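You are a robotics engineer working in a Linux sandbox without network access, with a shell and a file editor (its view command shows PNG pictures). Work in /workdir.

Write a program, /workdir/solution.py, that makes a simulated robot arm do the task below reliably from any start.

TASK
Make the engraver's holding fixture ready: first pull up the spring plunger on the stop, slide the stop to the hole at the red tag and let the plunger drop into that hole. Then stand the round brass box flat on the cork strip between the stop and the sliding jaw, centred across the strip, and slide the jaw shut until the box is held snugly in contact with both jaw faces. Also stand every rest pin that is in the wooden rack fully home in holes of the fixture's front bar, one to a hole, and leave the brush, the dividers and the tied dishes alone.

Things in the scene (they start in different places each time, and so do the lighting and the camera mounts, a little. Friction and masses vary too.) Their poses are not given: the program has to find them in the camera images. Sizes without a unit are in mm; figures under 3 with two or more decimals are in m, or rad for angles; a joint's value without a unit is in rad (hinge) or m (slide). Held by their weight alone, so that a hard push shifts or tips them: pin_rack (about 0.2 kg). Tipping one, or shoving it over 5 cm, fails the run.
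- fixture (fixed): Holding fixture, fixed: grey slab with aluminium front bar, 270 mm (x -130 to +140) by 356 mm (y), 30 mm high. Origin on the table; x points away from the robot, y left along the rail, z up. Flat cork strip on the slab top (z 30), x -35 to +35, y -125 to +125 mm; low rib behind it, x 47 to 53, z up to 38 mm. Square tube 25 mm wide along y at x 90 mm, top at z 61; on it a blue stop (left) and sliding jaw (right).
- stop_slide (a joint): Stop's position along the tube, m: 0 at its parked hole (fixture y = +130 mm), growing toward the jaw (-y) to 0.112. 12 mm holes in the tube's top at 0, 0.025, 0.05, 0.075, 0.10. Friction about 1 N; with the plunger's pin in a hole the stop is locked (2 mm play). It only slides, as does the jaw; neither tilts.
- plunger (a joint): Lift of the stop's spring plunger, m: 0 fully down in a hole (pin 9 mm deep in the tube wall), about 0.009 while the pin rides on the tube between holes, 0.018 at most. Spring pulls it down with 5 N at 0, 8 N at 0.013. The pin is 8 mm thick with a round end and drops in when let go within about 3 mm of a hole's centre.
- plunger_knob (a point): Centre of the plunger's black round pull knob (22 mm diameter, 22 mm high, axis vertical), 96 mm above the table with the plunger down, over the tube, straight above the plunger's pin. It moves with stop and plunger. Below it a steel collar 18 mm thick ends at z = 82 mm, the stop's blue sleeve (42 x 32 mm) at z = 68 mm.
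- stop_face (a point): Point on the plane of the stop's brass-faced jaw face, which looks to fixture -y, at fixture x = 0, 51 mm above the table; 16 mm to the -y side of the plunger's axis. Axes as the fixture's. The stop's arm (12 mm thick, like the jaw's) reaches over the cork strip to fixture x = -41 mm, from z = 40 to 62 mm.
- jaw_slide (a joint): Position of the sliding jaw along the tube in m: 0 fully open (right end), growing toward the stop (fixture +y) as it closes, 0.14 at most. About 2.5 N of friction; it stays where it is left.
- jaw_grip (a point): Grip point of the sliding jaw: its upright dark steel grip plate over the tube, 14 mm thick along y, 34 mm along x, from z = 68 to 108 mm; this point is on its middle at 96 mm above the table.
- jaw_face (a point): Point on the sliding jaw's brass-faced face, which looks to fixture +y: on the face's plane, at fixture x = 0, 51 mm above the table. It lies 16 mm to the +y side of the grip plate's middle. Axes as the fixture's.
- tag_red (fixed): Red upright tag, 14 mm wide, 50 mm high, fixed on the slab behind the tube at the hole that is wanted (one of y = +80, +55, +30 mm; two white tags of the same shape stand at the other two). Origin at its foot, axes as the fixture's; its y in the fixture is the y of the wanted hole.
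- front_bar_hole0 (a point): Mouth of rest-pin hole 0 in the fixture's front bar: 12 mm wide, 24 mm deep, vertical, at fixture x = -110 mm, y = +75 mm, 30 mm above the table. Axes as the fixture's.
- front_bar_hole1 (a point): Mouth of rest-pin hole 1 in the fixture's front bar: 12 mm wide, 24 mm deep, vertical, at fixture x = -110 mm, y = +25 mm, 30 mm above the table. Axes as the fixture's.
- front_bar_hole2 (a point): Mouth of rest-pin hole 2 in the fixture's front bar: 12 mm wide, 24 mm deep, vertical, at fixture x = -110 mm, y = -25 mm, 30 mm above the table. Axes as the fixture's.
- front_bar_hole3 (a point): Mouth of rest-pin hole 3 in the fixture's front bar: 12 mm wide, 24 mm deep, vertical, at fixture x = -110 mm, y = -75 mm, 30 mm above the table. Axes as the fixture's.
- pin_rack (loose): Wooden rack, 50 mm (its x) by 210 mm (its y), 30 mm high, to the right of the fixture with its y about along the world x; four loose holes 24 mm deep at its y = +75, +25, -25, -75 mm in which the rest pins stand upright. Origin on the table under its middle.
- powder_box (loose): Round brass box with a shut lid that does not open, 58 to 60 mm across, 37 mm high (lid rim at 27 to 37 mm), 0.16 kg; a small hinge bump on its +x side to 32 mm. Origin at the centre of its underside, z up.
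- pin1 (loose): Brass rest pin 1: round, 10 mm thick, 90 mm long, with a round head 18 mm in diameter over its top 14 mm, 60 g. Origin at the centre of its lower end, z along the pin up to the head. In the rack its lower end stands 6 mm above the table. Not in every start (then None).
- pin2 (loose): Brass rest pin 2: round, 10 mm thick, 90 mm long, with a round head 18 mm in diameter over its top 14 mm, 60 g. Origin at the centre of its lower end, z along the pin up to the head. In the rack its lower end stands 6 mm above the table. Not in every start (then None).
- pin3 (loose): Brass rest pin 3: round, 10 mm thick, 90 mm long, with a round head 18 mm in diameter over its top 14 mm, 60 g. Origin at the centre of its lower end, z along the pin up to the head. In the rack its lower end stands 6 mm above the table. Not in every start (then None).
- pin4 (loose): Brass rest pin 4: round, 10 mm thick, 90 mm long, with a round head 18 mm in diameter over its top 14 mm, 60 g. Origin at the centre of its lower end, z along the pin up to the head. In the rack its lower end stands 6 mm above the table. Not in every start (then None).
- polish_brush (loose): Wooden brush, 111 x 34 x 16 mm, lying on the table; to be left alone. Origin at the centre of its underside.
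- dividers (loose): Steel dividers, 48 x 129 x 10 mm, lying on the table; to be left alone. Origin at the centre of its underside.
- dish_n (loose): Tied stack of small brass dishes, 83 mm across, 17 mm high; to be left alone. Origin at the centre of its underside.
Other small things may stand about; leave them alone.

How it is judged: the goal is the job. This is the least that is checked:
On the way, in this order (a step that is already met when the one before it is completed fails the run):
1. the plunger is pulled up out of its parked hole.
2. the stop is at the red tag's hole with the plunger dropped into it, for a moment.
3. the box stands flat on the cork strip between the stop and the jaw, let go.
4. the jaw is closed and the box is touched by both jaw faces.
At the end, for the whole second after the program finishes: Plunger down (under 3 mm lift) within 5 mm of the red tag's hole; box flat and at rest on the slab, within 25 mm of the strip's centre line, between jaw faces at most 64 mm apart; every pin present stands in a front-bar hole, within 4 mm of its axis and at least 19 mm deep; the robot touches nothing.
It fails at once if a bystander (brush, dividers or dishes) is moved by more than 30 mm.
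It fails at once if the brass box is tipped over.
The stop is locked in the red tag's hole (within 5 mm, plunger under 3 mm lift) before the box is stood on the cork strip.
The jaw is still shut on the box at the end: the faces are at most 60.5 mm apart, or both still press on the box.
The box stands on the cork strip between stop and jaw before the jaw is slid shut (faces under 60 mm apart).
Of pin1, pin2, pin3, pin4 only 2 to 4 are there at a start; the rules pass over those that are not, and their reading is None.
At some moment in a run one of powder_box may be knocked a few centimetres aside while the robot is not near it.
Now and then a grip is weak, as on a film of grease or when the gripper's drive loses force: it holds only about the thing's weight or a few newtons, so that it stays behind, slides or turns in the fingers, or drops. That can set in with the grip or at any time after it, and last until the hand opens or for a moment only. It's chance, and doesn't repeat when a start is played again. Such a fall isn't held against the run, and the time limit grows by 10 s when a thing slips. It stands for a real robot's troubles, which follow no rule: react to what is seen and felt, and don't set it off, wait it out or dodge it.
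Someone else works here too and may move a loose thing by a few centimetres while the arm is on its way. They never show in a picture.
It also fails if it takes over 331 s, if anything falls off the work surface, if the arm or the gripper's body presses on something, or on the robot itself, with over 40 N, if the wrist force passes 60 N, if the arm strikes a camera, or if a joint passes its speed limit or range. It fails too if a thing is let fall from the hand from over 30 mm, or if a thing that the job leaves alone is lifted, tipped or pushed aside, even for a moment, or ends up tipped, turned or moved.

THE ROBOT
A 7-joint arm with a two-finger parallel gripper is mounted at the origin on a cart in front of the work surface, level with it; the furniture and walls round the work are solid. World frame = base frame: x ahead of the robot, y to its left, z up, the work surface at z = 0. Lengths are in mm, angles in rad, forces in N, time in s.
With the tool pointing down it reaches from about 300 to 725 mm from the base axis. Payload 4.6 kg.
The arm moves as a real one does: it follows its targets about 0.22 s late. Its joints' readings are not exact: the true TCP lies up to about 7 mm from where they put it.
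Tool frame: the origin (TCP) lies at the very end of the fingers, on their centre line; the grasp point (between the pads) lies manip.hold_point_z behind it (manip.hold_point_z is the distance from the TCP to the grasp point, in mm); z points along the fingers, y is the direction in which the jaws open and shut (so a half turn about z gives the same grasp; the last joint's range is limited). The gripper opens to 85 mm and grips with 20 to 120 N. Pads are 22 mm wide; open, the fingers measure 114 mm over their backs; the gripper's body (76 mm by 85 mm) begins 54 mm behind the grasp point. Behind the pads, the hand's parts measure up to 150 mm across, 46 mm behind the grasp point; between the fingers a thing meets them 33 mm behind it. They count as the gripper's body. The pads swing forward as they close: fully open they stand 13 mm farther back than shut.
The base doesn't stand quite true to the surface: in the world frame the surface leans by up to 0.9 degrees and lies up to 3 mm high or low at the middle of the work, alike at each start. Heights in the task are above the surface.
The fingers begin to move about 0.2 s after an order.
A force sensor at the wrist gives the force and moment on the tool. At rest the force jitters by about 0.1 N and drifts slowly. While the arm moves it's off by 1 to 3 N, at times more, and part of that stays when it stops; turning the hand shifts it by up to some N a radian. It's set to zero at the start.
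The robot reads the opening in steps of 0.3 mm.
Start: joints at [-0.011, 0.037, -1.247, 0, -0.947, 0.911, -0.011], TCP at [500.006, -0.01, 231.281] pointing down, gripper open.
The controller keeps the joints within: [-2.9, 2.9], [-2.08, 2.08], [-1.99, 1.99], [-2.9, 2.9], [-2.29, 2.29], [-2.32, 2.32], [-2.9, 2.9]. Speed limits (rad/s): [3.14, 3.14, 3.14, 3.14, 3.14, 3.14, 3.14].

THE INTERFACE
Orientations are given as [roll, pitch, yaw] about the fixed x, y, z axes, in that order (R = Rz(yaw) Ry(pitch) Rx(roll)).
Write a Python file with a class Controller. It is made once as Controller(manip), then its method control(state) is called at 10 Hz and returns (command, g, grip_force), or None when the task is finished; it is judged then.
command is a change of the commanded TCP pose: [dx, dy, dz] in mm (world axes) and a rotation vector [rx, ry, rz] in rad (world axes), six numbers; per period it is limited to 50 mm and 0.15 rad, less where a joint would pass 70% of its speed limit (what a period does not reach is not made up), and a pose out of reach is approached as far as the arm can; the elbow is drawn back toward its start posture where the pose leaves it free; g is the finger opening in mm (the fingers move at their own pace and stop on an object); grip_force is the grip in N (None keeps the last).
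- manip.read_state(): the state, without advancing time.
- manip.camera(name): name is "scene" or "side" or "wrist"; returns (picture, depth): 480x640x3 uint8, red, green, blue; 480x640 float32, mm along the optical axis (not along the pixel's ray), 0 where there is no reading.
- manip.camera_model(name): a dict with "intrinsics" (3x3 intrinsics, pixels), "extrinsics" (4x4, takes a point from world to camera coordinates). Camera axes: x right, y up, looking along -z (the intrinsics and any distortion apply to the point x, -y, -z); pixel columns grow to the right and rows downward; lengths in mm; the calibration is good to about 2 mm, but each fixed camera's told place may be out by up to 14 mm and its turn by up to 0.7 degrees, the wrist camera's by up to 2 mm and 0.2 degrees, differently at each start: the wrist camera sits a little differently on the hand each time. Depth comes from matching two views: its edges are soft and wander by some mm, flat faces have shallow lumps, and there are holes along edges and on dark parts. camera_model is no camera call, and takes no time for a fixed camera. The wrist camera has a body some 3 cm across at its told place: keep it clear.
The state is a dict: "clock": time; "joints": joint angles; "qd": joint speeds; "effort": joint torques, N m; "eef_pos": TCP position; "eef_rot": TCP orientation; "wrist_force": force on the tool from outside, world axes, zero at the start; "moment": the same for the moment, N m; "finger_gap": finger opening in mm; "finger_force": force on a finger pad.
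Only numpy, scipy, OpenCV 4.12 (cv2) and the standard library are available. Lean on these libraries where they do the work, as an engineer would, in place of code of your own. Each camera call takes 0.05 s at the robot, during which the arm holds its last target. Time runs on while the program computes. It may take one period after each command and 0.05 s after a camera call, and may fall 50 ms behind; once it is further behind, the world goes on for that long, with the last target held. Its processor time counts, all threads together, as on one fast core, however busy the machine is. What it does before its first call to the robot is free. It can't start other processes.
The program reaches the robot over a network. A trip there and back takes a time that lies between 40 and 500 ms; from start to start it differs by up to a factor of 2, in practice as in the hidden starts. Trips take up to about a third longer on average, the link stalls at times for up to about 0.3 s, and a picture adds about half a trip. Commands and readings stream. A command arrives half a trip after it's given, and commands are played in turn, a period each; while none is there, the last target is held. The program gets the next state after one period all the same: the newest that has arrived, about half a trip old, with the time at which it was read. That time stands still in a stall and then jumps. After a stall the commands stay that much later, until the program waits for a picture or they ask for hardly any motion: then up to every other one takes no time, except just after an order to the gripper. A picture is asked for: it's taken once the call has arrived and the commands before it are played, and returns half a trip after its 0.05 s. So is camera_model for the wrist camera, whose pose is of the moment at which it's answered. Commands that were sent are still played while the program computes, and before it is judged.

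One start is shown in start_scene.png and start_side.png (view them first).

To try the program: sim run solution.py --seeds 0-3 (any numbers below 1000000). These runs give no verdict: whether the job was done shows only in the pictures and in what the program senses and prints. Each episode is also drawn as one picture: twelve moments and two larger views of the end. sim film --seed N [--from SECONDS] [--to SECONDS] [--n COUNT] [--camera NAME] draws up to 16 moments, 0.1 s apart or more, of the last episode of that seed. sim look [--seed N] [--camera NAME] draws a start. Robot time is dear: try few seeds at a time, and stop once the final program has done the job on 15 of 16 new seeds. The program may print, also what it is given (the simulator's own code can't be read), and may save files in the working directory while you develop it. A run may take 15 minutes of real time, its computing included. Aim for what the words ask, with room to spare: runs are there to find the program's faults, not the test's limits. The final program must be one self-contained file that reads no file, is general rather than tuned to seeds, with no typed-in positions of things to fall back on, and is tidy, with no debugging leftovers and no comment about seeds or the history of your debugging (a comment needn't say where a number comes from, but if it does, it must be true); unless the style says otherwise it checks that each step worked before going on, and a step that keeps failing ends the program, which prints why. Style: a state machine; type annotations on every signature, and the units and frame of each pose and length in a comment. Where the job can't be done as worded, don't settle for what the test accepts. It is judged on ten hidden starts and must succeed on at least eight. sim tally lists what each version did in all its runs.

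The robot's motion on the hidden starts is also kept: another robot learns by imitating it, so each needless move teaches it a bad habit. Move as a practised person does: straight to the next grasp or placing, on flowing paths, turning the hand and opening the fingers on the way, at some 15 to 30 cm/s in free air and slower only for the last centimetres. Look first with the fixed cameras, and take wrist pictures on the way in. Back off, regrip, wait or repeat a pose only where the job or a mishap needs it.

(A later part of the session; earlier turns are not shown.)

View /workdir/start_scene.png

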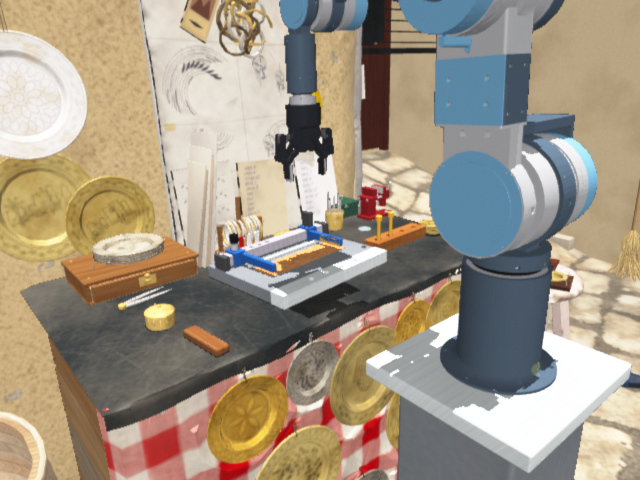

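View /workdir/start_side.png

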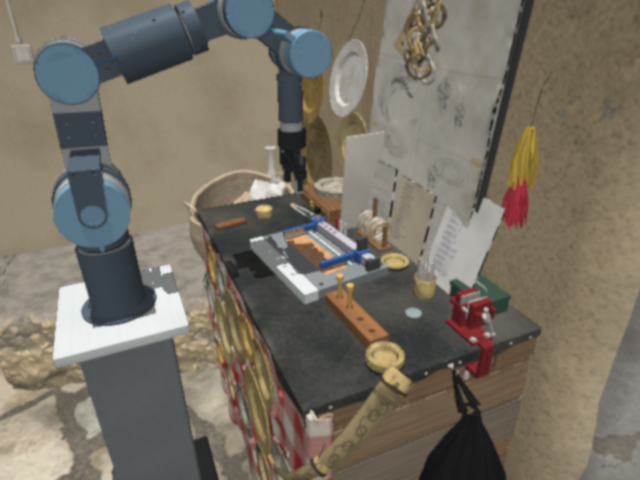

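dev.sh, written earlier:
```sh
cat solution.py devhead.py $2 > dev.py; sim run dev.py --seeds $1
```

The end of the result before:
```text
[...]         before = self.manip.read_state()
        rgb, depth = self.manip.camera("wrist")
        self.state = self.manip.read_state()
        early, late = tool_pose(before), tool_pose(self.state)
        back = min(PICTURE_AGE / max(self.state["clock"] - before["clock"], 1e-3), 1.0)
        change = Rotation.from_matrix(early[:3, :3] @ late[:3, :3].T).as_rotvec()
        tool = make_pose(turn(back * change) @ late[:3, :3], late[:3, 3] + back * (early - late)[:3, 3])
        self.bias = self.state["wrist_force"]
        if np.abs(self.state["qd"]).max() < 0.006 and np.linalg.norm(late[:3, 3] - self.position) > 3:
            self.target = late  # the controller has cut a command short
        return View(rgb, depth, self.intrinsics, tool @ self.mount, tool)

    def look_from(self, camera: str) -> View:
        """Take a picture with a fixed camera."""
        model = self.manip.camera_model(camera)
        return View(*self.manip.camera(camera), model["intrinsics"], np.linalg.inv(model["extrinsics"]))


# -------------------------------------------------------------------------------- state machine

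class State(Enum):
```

```bash
cd /workdir && wc -l solution.py && sed -n 1,420p solution.py
```

```bash
cd /workdir && sed -n 420,800p solution.py
```

```bash
cd /workdir && sed -n 800,1250p solution.py; cat dev.sh; cat ed.py; sim tally
```

```text
1315 solution.py
"""Make the engraver's holding fixture ready: set the stop, clamp the box, stand the rest pins.

Units: lengths in mm, angles in rad, forces in N, times in s.
Frames: world = robot base as the joint readings put it; fixture = origin on the table, x away
from the robot, y along the rail; tool = origin at the TCP, z along the fingers, y across the jaws.
A Pose is a 4x4 matrix that takes points from its own frame to the frame named in its comment.
A leg of a path is (end point in the world frame in mm, top speed in mm/s). A "height" is in mm
above the table, which is the fixture frame's z.

The joint readings misplace the hand by some mm, differently all over the table, so the fixture is
found anew in each wrist picture and every fine move is made from a picture taken close by.
"""
from __future__ import annotations

from collections import Counter
from dataclasses import dataclass, replace
from enum import Enum, auto
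from typing import Any, Callable, Generator, Iterator, Optional, Sequence

import cv2
import numpy as np
from scipy.ndimage import gaussian_filter1d, map_coordinates
from scipy.optimize import least_squares
from scipy.spatial.transform import Rotation

Array = np.ndarray
Pose = np.ndarray
Leg = tuple[Array, float]  # end point (world, mm) and top speed (mm/s) of one leg of a path
Guard = Callable[[], bool]  # true when a move must be broken off

# The fixture: mm, fixture frame.
SLAB_TOP, SLAB_FRONT, SLAB_BACK, SLAB_HALF = 30.0, -130.0, 140.0, 178.0
CORK_HALF = 35.0  # along x
RAIL_X, PARKED_Y = 90.0, 130.0
TAG_X, TAG_YS = 130.0, (80.0, 55.0, 30.0)
KNOB_TOP, KNOB_RADIUS = 107.0, 11.0  # plunger down
GRIP_HEIGHT = 96.0  # of the knob's centre and of the jaw's grip point
FACE_OFFSET = 16.0  # along y, from the knob or the grip plate to its jaw face
PLATE_THICKNESS = 14.0  # of the jaw's grip plate, along y
ARM_TOP, ARM_HALF = 62.0, 6.0  # height and half thickness of the blue arms
JAW_OPEN_Y = -95.0  # a place of the jaw's face that leaves room to work
HOLE_X, HOLE_YS, HOLE_DEPTH = -110.0, (75.0, 25.0, -25.0, -75.0), 24.0

# The loose things: mm, their own frames.
BOX_RADIUS, BOX_TOP, DOME_RADIUS = 28.7, 36.9, 62.0  # the lid is a dome with its crown at BOX_TOP
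WIDEST_BOX, RACK_LENGTH = 60.0, 210.0
PIN_LENGTH, PIN_RADIUS, HEAD_LENGTH, HEAD_RADIUS = 90.0, 5.0, 14.0, 9.0
PIN_TOP = 96.0  # height of a pin standing in the rack or the bar
FEWEST_PINS = 2

# The hand: mm, tool frame.
PAD_HALF, FINGER_THICKNESS, FULL_GAP = 11.0, 14.5, 85.0

PERIOD = 0.1  # s
FREE_SPEED, CAREFUL_SPEED, NEAR_SPEED = 260.0, 160.0, 110.0  # mm/s
ACCELERATION = 750.0  # mm/s^2
TURN_LENGTH = 200.0  # mm of path that a turn of 1 rad counts for
PICTURE_AGE = 0.055  # s by which a picture is older than the state read just after it
RAIL_LEAN = np.radians(25.0)  # toward the robot: keeps the camera off the things behind the rail
SLANT_SIDE = np.radians(-66.0)  # fixture azimuth toward which a slanting hand leans at the bar
BOX_GRIP = 8.0  # mm from the box's underside up to the TCP
JAW_PLAY = 11.0  # mm from each pad to the jaw's grip plate as the fingers straddle it
PIN_HOVER = 15.0  # mm from the bar up to the pin's tip when the two are lined up
KNOB_GAP, PIN_GAP, BOX_GAP = 40.0, 36.0, 78.0  # mm: openings that clear a thing and its neighbours
PIN_CLEARANCE = 14.0  # mm by which the fingers open wider than a fallen pin
MAX_TRIES = 8  # of one step on one thing

UP = np.array([0.0, 0.0, 1.0])
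POINT_DOWN = np.diag([1.0, -1.0, -1.0])  # tool orientation with the fingers down, at yaw 0


class StepFailed(Exception):
    """The job cannot go on; the message says why."""


# ------------------------------------------------------------------------------------- geometry

def vec(x: float, y: float, z: float) -> Array:
    return np.array([x, y, z], float)


def unit(v: Array) -> Array:
    return v / max(float(np.linalg.norm(v)), 1e-12)


def make_pose(rot: Array, pos: Array) -> Pose:
    pose = np.eye(4)
    pose[:3, :3], pose[:3, 3] = rot, pos
    return pose


def apply(pose: Pose, points: Array) -> Array:
    """Take points (..., 3; mm) from the pose's own frame to its parent frame."""
    return points @ pose[:3, :3].T + pose[:3, 3]


def unapply(pose: Pose, points: Array) -> Array:
    """Take points (..., 3; mm) from the pose's parent frame to its own frame."""
    return (points - pose[:3, 3]) @ pose[:3, :3]


def turn(rotvec: Array) -> Array:
    return Rotation.from_rotvec(rotvec).as_matrix()


def swing(a: Array, b: Array) -> Array:
    """Rotation vector (rad) of the shortest turn from unit vector a to unit vector b."""
    axis = np.cross(a, b)
    return unit(axis) * np.arctan2(np.linalg.norm(axis), a @ b)


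def split_turn(rot: Array) -> Array:
    """Tool orientation as (tilt about x, tilt about y, yaw), rad; the inverse of join_turn."""
    tilt = swing(-UP, rot[:, 2])
    level = turn(-tilt) @ rot
    return vec(tilt[0], tilt[1], np.arctan2(level[1, 0], level[0, 0]))


def join_turn(angles: Array) -> Array:
    return turn(vec(angles[0], angles[1], 0.0)) @ turn(angles[2] * UP) @ POINT_DOWN


def tool_pose(state: dict[str, Any]) -> Pose:
    """Pose of the tool in the world frame (mm) from a robot state."""
    return make_pose(Rotation.from_euler("xyz", state["eef_rot"]).as_matrix(), state["eef_pos"])


def first_found(candidates: Iterator[Optional[Array]]) -> Optional[Array]:
    return next((found for found in candidates if found is not None), None)


def level_frame(points: Array, bands: Sequence[float]) -> Pose:
    """Frame whose xy plane fits the bulk of near-level points (n, 3; mm), in the points' frame.

    bands: narrowing half widths (mm) within which points count.
    """
    design = np.c_[points[:, :2], np.ones(len(points))]
    plane = vec(0.0, 0.0, np.median(points[:, 2]))
    for band in bands:
        near = np.abs(design @ plane - points[:, 2]) < band
        plane = np.linalg.lstsq(design[near], points[near, 2], rcond=None)[0]
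    return make_pose(turn(swing(UP, unit(vec(-plane[0], -plane[1], 1.0)))), plane[2] * UP)


def fit_circle(xy: Array, radius: float) -> tuple[Array, float]:
    """Centre (mm) of a disc of known radius covered by points (n, 2; mm), and the misfit (mm)."""
    centre = (np.percentile(xy, 1, axis=0) + np.percentile(xy, 99, axis=0)) / 2
    rim = xy[np.argmax((xy - centre) @ ring(48).T, axis=0)]
    fit = least_squares(lambda c: np.linalg.norm(rim - c, axis=1) - radius, centre, loss="cauchy")
    return fit.x, float(np.percentile(np.abs(fit.fun), 70))


def ring(count: int) -> Array:
    """Unit vectors (count, 2) spread evenly round a circle."""
    angle = np.arange(count) * 2 * np.pi / count
    return np.c_[np.cos(angle), np.sin(angle)]


# ------------------------------------------------------------------------------------- pictures

class View:
    """One picture with the world point (mm) of each pixel."""

    def __init__(self, rgb: Array, depth: Array, intrinsics: Array, camera: Pose,
                 tool: Optional[Pose] = None) -> None:
        """camera, tool: poses in the world frame (mm); tool only for the wrist camera."""
        self.rgb, self.depth, self.intrinsics = rgb, depth, intrinsics
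        self.camera, self.tool = camera, tool
        rows, cols = np.indices(depth.shape, dtype=np.float32)
        (fx, _, cx), (_, fy, cy) = intrinsics[:2].tolist()
        local = cv2.merge([(cols - cx) / fx * depth, (cy - rows) / fy * depth, -depth])
        self.points = cv2.transform(local, camera[:3])
        self.measured = depth > 0
        self.valid = self.measured.copy()  # measured, and no part of the hand
        if tool is not None:
            x, y, z = cv2.split(self.in_frame(tool))
            hand = self.measured & (z < 2) & (np.abs(x) < 45) & (np.abs(y) < 80)
            self.valid &= cv2.dilate(hand.astype(np.uint8), np.ones((9, 9))) == 0
        red, green, blue = cv2.split(rgb.astype(np.float32))
        self.grey = (red + green + blue) / 3
        self.warmth = (red + green) / 2 - blue
        self.hue = (green - blue) / np.maximum(red - blue, 1)  # 0 red to 1 yellow
        self.warm = (red - blue > 0.17 * red + 4) & (self.hue > 0.25)  # brass, wood and cork
        self.blue = (blue > 1.3 * red + 5) & (blue > 1.1 * green)
        self.red = red > 1.7 * np.maximum(green, blue) + 5

    def in_frame(self, pose: Pose) -> Array:
        """Each pixel's point (mm) in the frame with the given world pose."""
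        return cv2.transform(self.points, np.linalg.inv(pose)[:3])

    def sample(self, image: Array, points: Array, order: int = 1) -> Array:
        """The image's values where world points (..., 3; mm) appear; nan outside the picture."""
        x, y, z = np.moveaxis(unapply(self.camera, points), -1, 0)
        (fx, _, cx), (_, fy, cy) = self.intrinsics[:2]
        ahead = np.maximum(-z, 1.0)
        where = [cy - fy * y / ahead, cx + fx * x / ahead]
        return map_coordinates(image, where, output=np.float32, order=order, cval=np.nan)


def blobs(mask: Array, least: int) -> Iterator[Array]:
    """Masks of the connected patches of at least `least` pixels, the largest first."""
    _, labels, stats, _ = cv2.connectedComponentsWithStats(mask.astype(np.uint8))
    for label in 1 + np.argsort(-stats[1:, cv2.CC_STAT_AREA]):
        if stats[label, cv2.CC_STAT_AREA] >= least:
            yield labels == label


def filled(mask: Array) -> Array:
    """The mask with its holes (highlights, missing depth) filled."""
    image = mask.astype(np.uint8)
    outlines, _ = cv2.findContours(image, cv2.RETR_EXTERNAL, cv2.CHAIN_APPROX_SIMPLE)
    return cv2.drawContours(image, outlines, -1, 1, cv2.FILLED) > 0


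def mount_error(view: View, gap: float) -> Array:
    """How far (tool frame, mm) the wrist camera misplaces the open pads, `gap` mm apart."""
    x, y, z = view.in_frame(view.tool)[view.measured].T
    along = (z > -42) & (z < -20)
    error = np.zeros(3)
    for _ in range(2):
        across = np.abs(y - error[1]) - gap / 2
        inner = along & (np.abs(across) < 4) & (np.abs(x - error[0]) < 6)
        flank = along & (np.abs(across - 4.5) < 2) & (np.abs(x - error[0] - PAD_HALF) < 4)
        if min(inner.sum(), flank.sum()) < 50:
            raise StepFailed("the wrist camera does not show the finger pads")
        error[0] = np.median(x[flank]) - PAD_HALF
        error[1] = np.median(y[inner] - np.sign(y[inner]) * gap / 2)
    return error


# ---------------------------------------------------------------------------- seeing the fixture

def find_fixture(view: View) -> Pose:
    """Rough pose of the fixture in the world frame (mm), from a wrist picture of all its slab."""
    z = view.points[..., 2]
    band = view.valid & (np.abs(z - SLAB_TOP) < 14)
    if band.sum() < 5000:
        raise StepFailed("the fixture is not under the wrist camera")
    top = level_frame(view.points[band][::9], (6, 3, 2))
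    points = view.in_frame(top)
    flat = (view.valid & ~view.warm & (np.abs(points[..., 2]) < 3)).astype(np.uint8)
    for slab in blobs(cv2.morphologyEx(flat, cv2.MORPH_OPEN, np.ones((5, 5))), 5000):
        yaw = (np.radians(cv2.minAreaRect(points[slab][:, :2].copy())[2]) + np.pi / 4) % (np.pi / 2)
        rot = turn((yaw - np.pi / 4) * UP)
        x, y, _ = (points[slab] @ rot).T
        rows = x < x.min() + 60
        left, right = np.percentile(y[rows], [99.8, 0.2])
        if abs(left - right - 2 * SLAB_HALF) < 20:
            origin = vec(np.percentile(x, 0.1) - SLAB_FRONT, (left + right) / 2, -SLAB_TOP)
            return top @ make_pose(rot, rot @ origin)
    raise StepFailed("no slab of the fixture's size is under the wrist camera")


def edge_offsets(view: View, fixture: Pose, height: Array, edge: Array, outward: Array,
                 cork: bool, reach: float) -> Array:
    """How far (mm) along `outward` the picture shows edge points (n, 3; fixture frame) to lie.

    The edge is the cork's border or the slab's outline; height holds each pixel's height above
    the slab (mm). The result is nan where the edge is not seen within `reach` mm.
    """
    steps = np.arange(-reach - 2, reach + 2.01, 0.25)
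    lines = apply(fixture, edge[:, None] + steps[:, None] * outward)
    fall = -np.gradient(view.sample(view.warmth if cork else view.grey, lines), axis=1)
    inside = view.sample(height, lines - fixture[:3, :3] @ outward * 3.5, order=0)
    outside = view.sample(height, lines + fixture[:3, :3] @ outward * 3.5, order=0)
    plausible = (np.abs(inside) < 3.5) & (np.abs(outside) < 3.5 if cork else outside < -8)
    fall = np.clip(np.nan_to_num(fall), 0, None)
    peak = steps[np.argmax(fall * plausible, axis=1)]
    weight = fall * (np.abs(steps - peak[:, None]) < 1.6)
    seen = plausible.any(axis=1) & (weight.sum(axis=1) > 14) & (np.abs(peak) <= reach)
    return np.where(seen, weight @ steps / np.maximum(weight.sum(axis=1), 1e-6), np.nan)


def refine_fixture(view: View, fixture: Pose) -> Pose:
    """Pose of the fixture in the world frame (mm) that fits the slab's top and its edges."""
    x, y, z = cv2.split(points := view.in_frame(fixture))
    top = (view.valid & (x > SLAB_FRONT + 5) & (x < SLAB_BACK - 5) & (np.abs(y) < SLAB_HALF - 5)
           & (np.abs(z - SLAB_TOP) < 12))
    if top.sum() < 4000:
        return fixture
    fixture = fixture @ level_frame(points[top][::7], (6, 3, 1.5)) @ make_pose(np.eye(3), -SLAB_TOP * UP)
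    height = np.where(view.valid, view.in_frame(fixture)[..., 2] - SLAB_TOP, np.nan)
    ys, xs = np.arange(-168.0, 169.0, 4.0), np.arange(SLAB_FRONT + 6, 60.0, 3.0)
    edges = [(np.c_[0 * ys + SLAB_FRONT, ys], vec(-1, 0, 0), False)]
    for side in (-1, 1):
        edges.append((np.c_[xs, 0 * xs + side * (SLAB_HALF - 0.4)], vec(0, side, 0), False))
        edges.append((np.c_[0 * ys + side * CORK_HALF, 0.7 * ys], vec(side, 0, 0), True))
    for reach in (9.0, 3.0):
        eye = unapply(fixture, view.camera[:3, 3])
        rows = [np.c_[np.diag([0.1, 0.1, 30.0]), np.zeros(3)]]  # keeps what no edge shows
        for xy, outward, cork in edges:
            edge = np.c_[xy, np.full(len(xy), SLAB_TOP)]
            if not cork and (eye - edge[0]) @ outward > 0:
                continue  # the slab's side face hides the outline
            offset = edge_offsets(view, fixture, height, edge, outward, cork, reach)
            row = np.c_[np.tile(outward[:2], (len(edge), 1)), np.cross(edge, outward)[:, 2], offset]
            if np.isfinite(offset).sum() >= 6:
                rows.append(row[np.isfinite(offset)])
        system = np.vstack(rows)
        dx, dy, yaw = least_squares(lambda p: system[:, :3] @ p - system[:, 3], np.zeros(3),
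                                    loss="soft_l1", f_scale=0.3, x_scale=[1, 1, 0.01]).x
        fixture = fixture @ make_pose(turn(yaw * UP), vec(dx, dy, 0))
    return fixture


def find_red_tag(view: View, fixture: Pose) -> Optional[float]:
    """y (fixture frame, mm) of the hole at the red tag."""
    body = np.stack(np.meshgrid([TAG_X], np.arange(-5.0, 6.0), np.arange(34.0, 79.0, 2)), -1)
    red = view.red.astype(np.float32)
    shares = [np.nan_to_num(view.sample(red, apply(fixture, body + vec(0, y, 0)))).mean()
              for y in TAG_YS]
    return TAG_YS[int(np.argmax(shares))] if max(shares) > 0.25 else None


def find_knob(view: View, fixture: Pose) -> Optional[Array]:
    """Centre of the top of the plunger's knob (fixture frame, mm)."""
    x, y, z = cv2.split(points := view.in_frame(fixture))
    near = view.valid & (np.abs(x - RAIL_X) < 18) & (y > 0) & (y < PARKED_Y + 20)
    near &= (z > KNOB_TOP - 7) & (z < KNOB_TOP + 24)
    for blob in blobs(cv2.dilate(near.astype(np.uint8), np.ones((7, 7))), 500):
        knob = points[blob & near]
        top = np.percentile(knob[:, 2], 65)
        centre, misfit = fit_circle(knob[knob[:, 2] > top - 5, :2], KNOB_RADIUS)
        if misfit < 2.2:
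            return np.r_[centre, top]
    return None


def find_faces(view: View, fixture: Pose, stop_y: float) -> tuple[Optional[float], Optional[float]]:
    """y (fixture frame, mm) of the stop's face, expected near stop_y, and of the jaw's face."""
    x, y, z = cv2.split(view.in_frame(fixture))
    tops = view.valid & view.blue & (x > -38) & (x < 58) & (np.abs(z - ARM_TOP) < 2.5)

    def face(arm: Array, side: float) -> Optional[float]:
        if arm.sum() < 100:
            return None
        return float(np.percentile(y[arm], [4, 96]).mean() + side * ARM_HALF)

    return (face(tops & (np.abs(y - stop_y - ARM_HALF) < 15), -1.0),
            face(tops & (y < stop_y - 15) & (y > -SLAB_HALF), 1.0))


# ------------------------------------------------------------------------ seeing the loose things

@dataclass
class Box:
    base: Array  # centre of the underside, world, mm
    axis: Array  # unit vector from the underside to the lid, world
    hinge_yaw: float  # of the line through hinge and clasp, fixture frame, rad


@dataclass
class Pin:
    tip: Array  # centre of the lower end, mm; world frame unless said otherwise
    axis: Array  # unit vector from the tip to the head, same frame


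def above_table(view: View, fixture: Pose) -> Array:
    """A fixed camera's points in the fixture frame (mm), with z as the height above the table."""
    x, y, z = cv2.split(points := view.in_frame(fixture))
    table = view.valid & (np.abs(x) < 200) & (np.abs(y) < 500) & (np.abs(y) > 200) & (np.abs(z) < 35)
    points[..., 2] = unapply(level_frame(points[table][::5], (10, 5, 3)), points)[..., 2]
    return points


def spot_box(view: View, fixture: Pose) -> Optional[Array]:
    """Rough centre of the box's underside (world, mm), from a fixed camera."""
    x, y, z = cv2.split(points := above_table(view, fixture))
    mask = view.valid & view.warm & (z > 12) & (np.abs(x) < 230) & (np.abs(y) < 600)
    spots = []
    for blob in blobs(mask & (np.abs(y) > SLAB_HALF), 40):
        xy = points[blob][:, :2]
        sight = unit(xy.mean(axis=0) - unapply(fixture, view.camera[:3, 3])[:2])
        width = np.ptp(np.percentile(xy @ np.array([-sight[1], sight[0]]), [1, 99]))
        misfit = abs(width - 2 * BOX_RADIUS) + 2 * abs(np.percentile(z[blob], 95) - BOX_TOP)
        spots.append((misfit, np.median(points[blob & (z > np.median(z[blob]))], axis=0)))
    misfit, centre = min(spots, key=lambda spot: spot[0], default=(np.inf, None))
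    return apply(fixture, centre * [1, 1, 0]) if misfit < 30 else None


def spot_rack_pin(view: View, fixture: Pose) -> Optional[Array]:
    """Rough top (world, mm) of the rack's pin that is nearest the fixture, from a fixed camera."""
    x, y, z = cv2.split(points := above_table(view, fixture))
    right = view.valid & (np.abs(x) < 170) & (y < -SLAB_HALF) & (y > -600)
    pins = []
    for blob in blobs(right & view.warm & (z > 70) & (z < PIN_TOP + 12), 8):
        px, py, _ = np.median(points[blob], axis=0)
        below = right & (np.hypot(x - px, y - py) < 30) & (z < 45)
        on_rack = below & view.warm & (np.abs(z - SLAB_TOP) < 8)
        if on_rack.sum() > max(0.4 * below.sum(), 15):
            pins.append(vec(px, py, PIN_TOP))
    return apply(fixture, max(pins, key=lambda pin: pin[1])) if pins else None


def find_box(view: View, fixture: Pose, near: Array, reach: float) -> Optional[Box]:
    """The box within `reach` mm of `near` (world, mm), known by its domed lid and the finial."""
    x, y, z = cv2.split(points := view.in_frame(fixture))
    guess = unapply(fixture, near)
    on_slab = (x > SLAB_FRONT) & (x < SLAB_BACK) & (np.abs(y) < SLAB_HALF)
    brass = filled(view.warm) & view.measured & (z > 20 + SLAB_TOP * on_slab)
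    brass &= np.hypot(x - guess[0], y - guess[1]) < reach + BOX_RADIUS
    for blob in blobs(cv2.morphologyEx(brass.astype(np.uint8), cv2.MORPH_OPEN, np.ones((7, 7))), 1200):
        body = points[blob].astype(float)
        top = np.percentile(body[:, 2], 92)
        crown = np.r_[np.median(body[body[:, 2] > top - 2, :2], axis=0), top]
        lid = body[np.linalg.norm(body - crown, axis=1) < 23]
        if len(lid) < 500:
            continue
        few = lid[::len(lid) // 500]
        fit = least_squares(lambda c: np.linalg.norm(few - c, axis=1) - DOME_RADIUS,
                            crown - DOME_RADIUS * UP, loss="cauchy")
        if np.median(np.abs(fit.fun)) > 0.75:
            continue
        proud = np.linalg.norm(body - fit.x, axis=1) - DOME_RADIUS
        finial = body[(proud > 1.8) & (proud < 6) & (np.linalg.norm(body - crown, axis=1) < 26)]
        if len(finial):
            finial = finial[np.linalg.norm(finial - np.median(finial, axis=0), axis=1) < 5]
        axis = unit(finial.mean(axis=0) - fit.x) if len(finial) > 8 else UP
        base = fit.x + (DOME_RADIUS - BOX_TOP) * axis
        rim = points[brass & (np.abs(z - base[2] - BOX_TOP + 5) < 9)][:, :2] - base[:2]
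```

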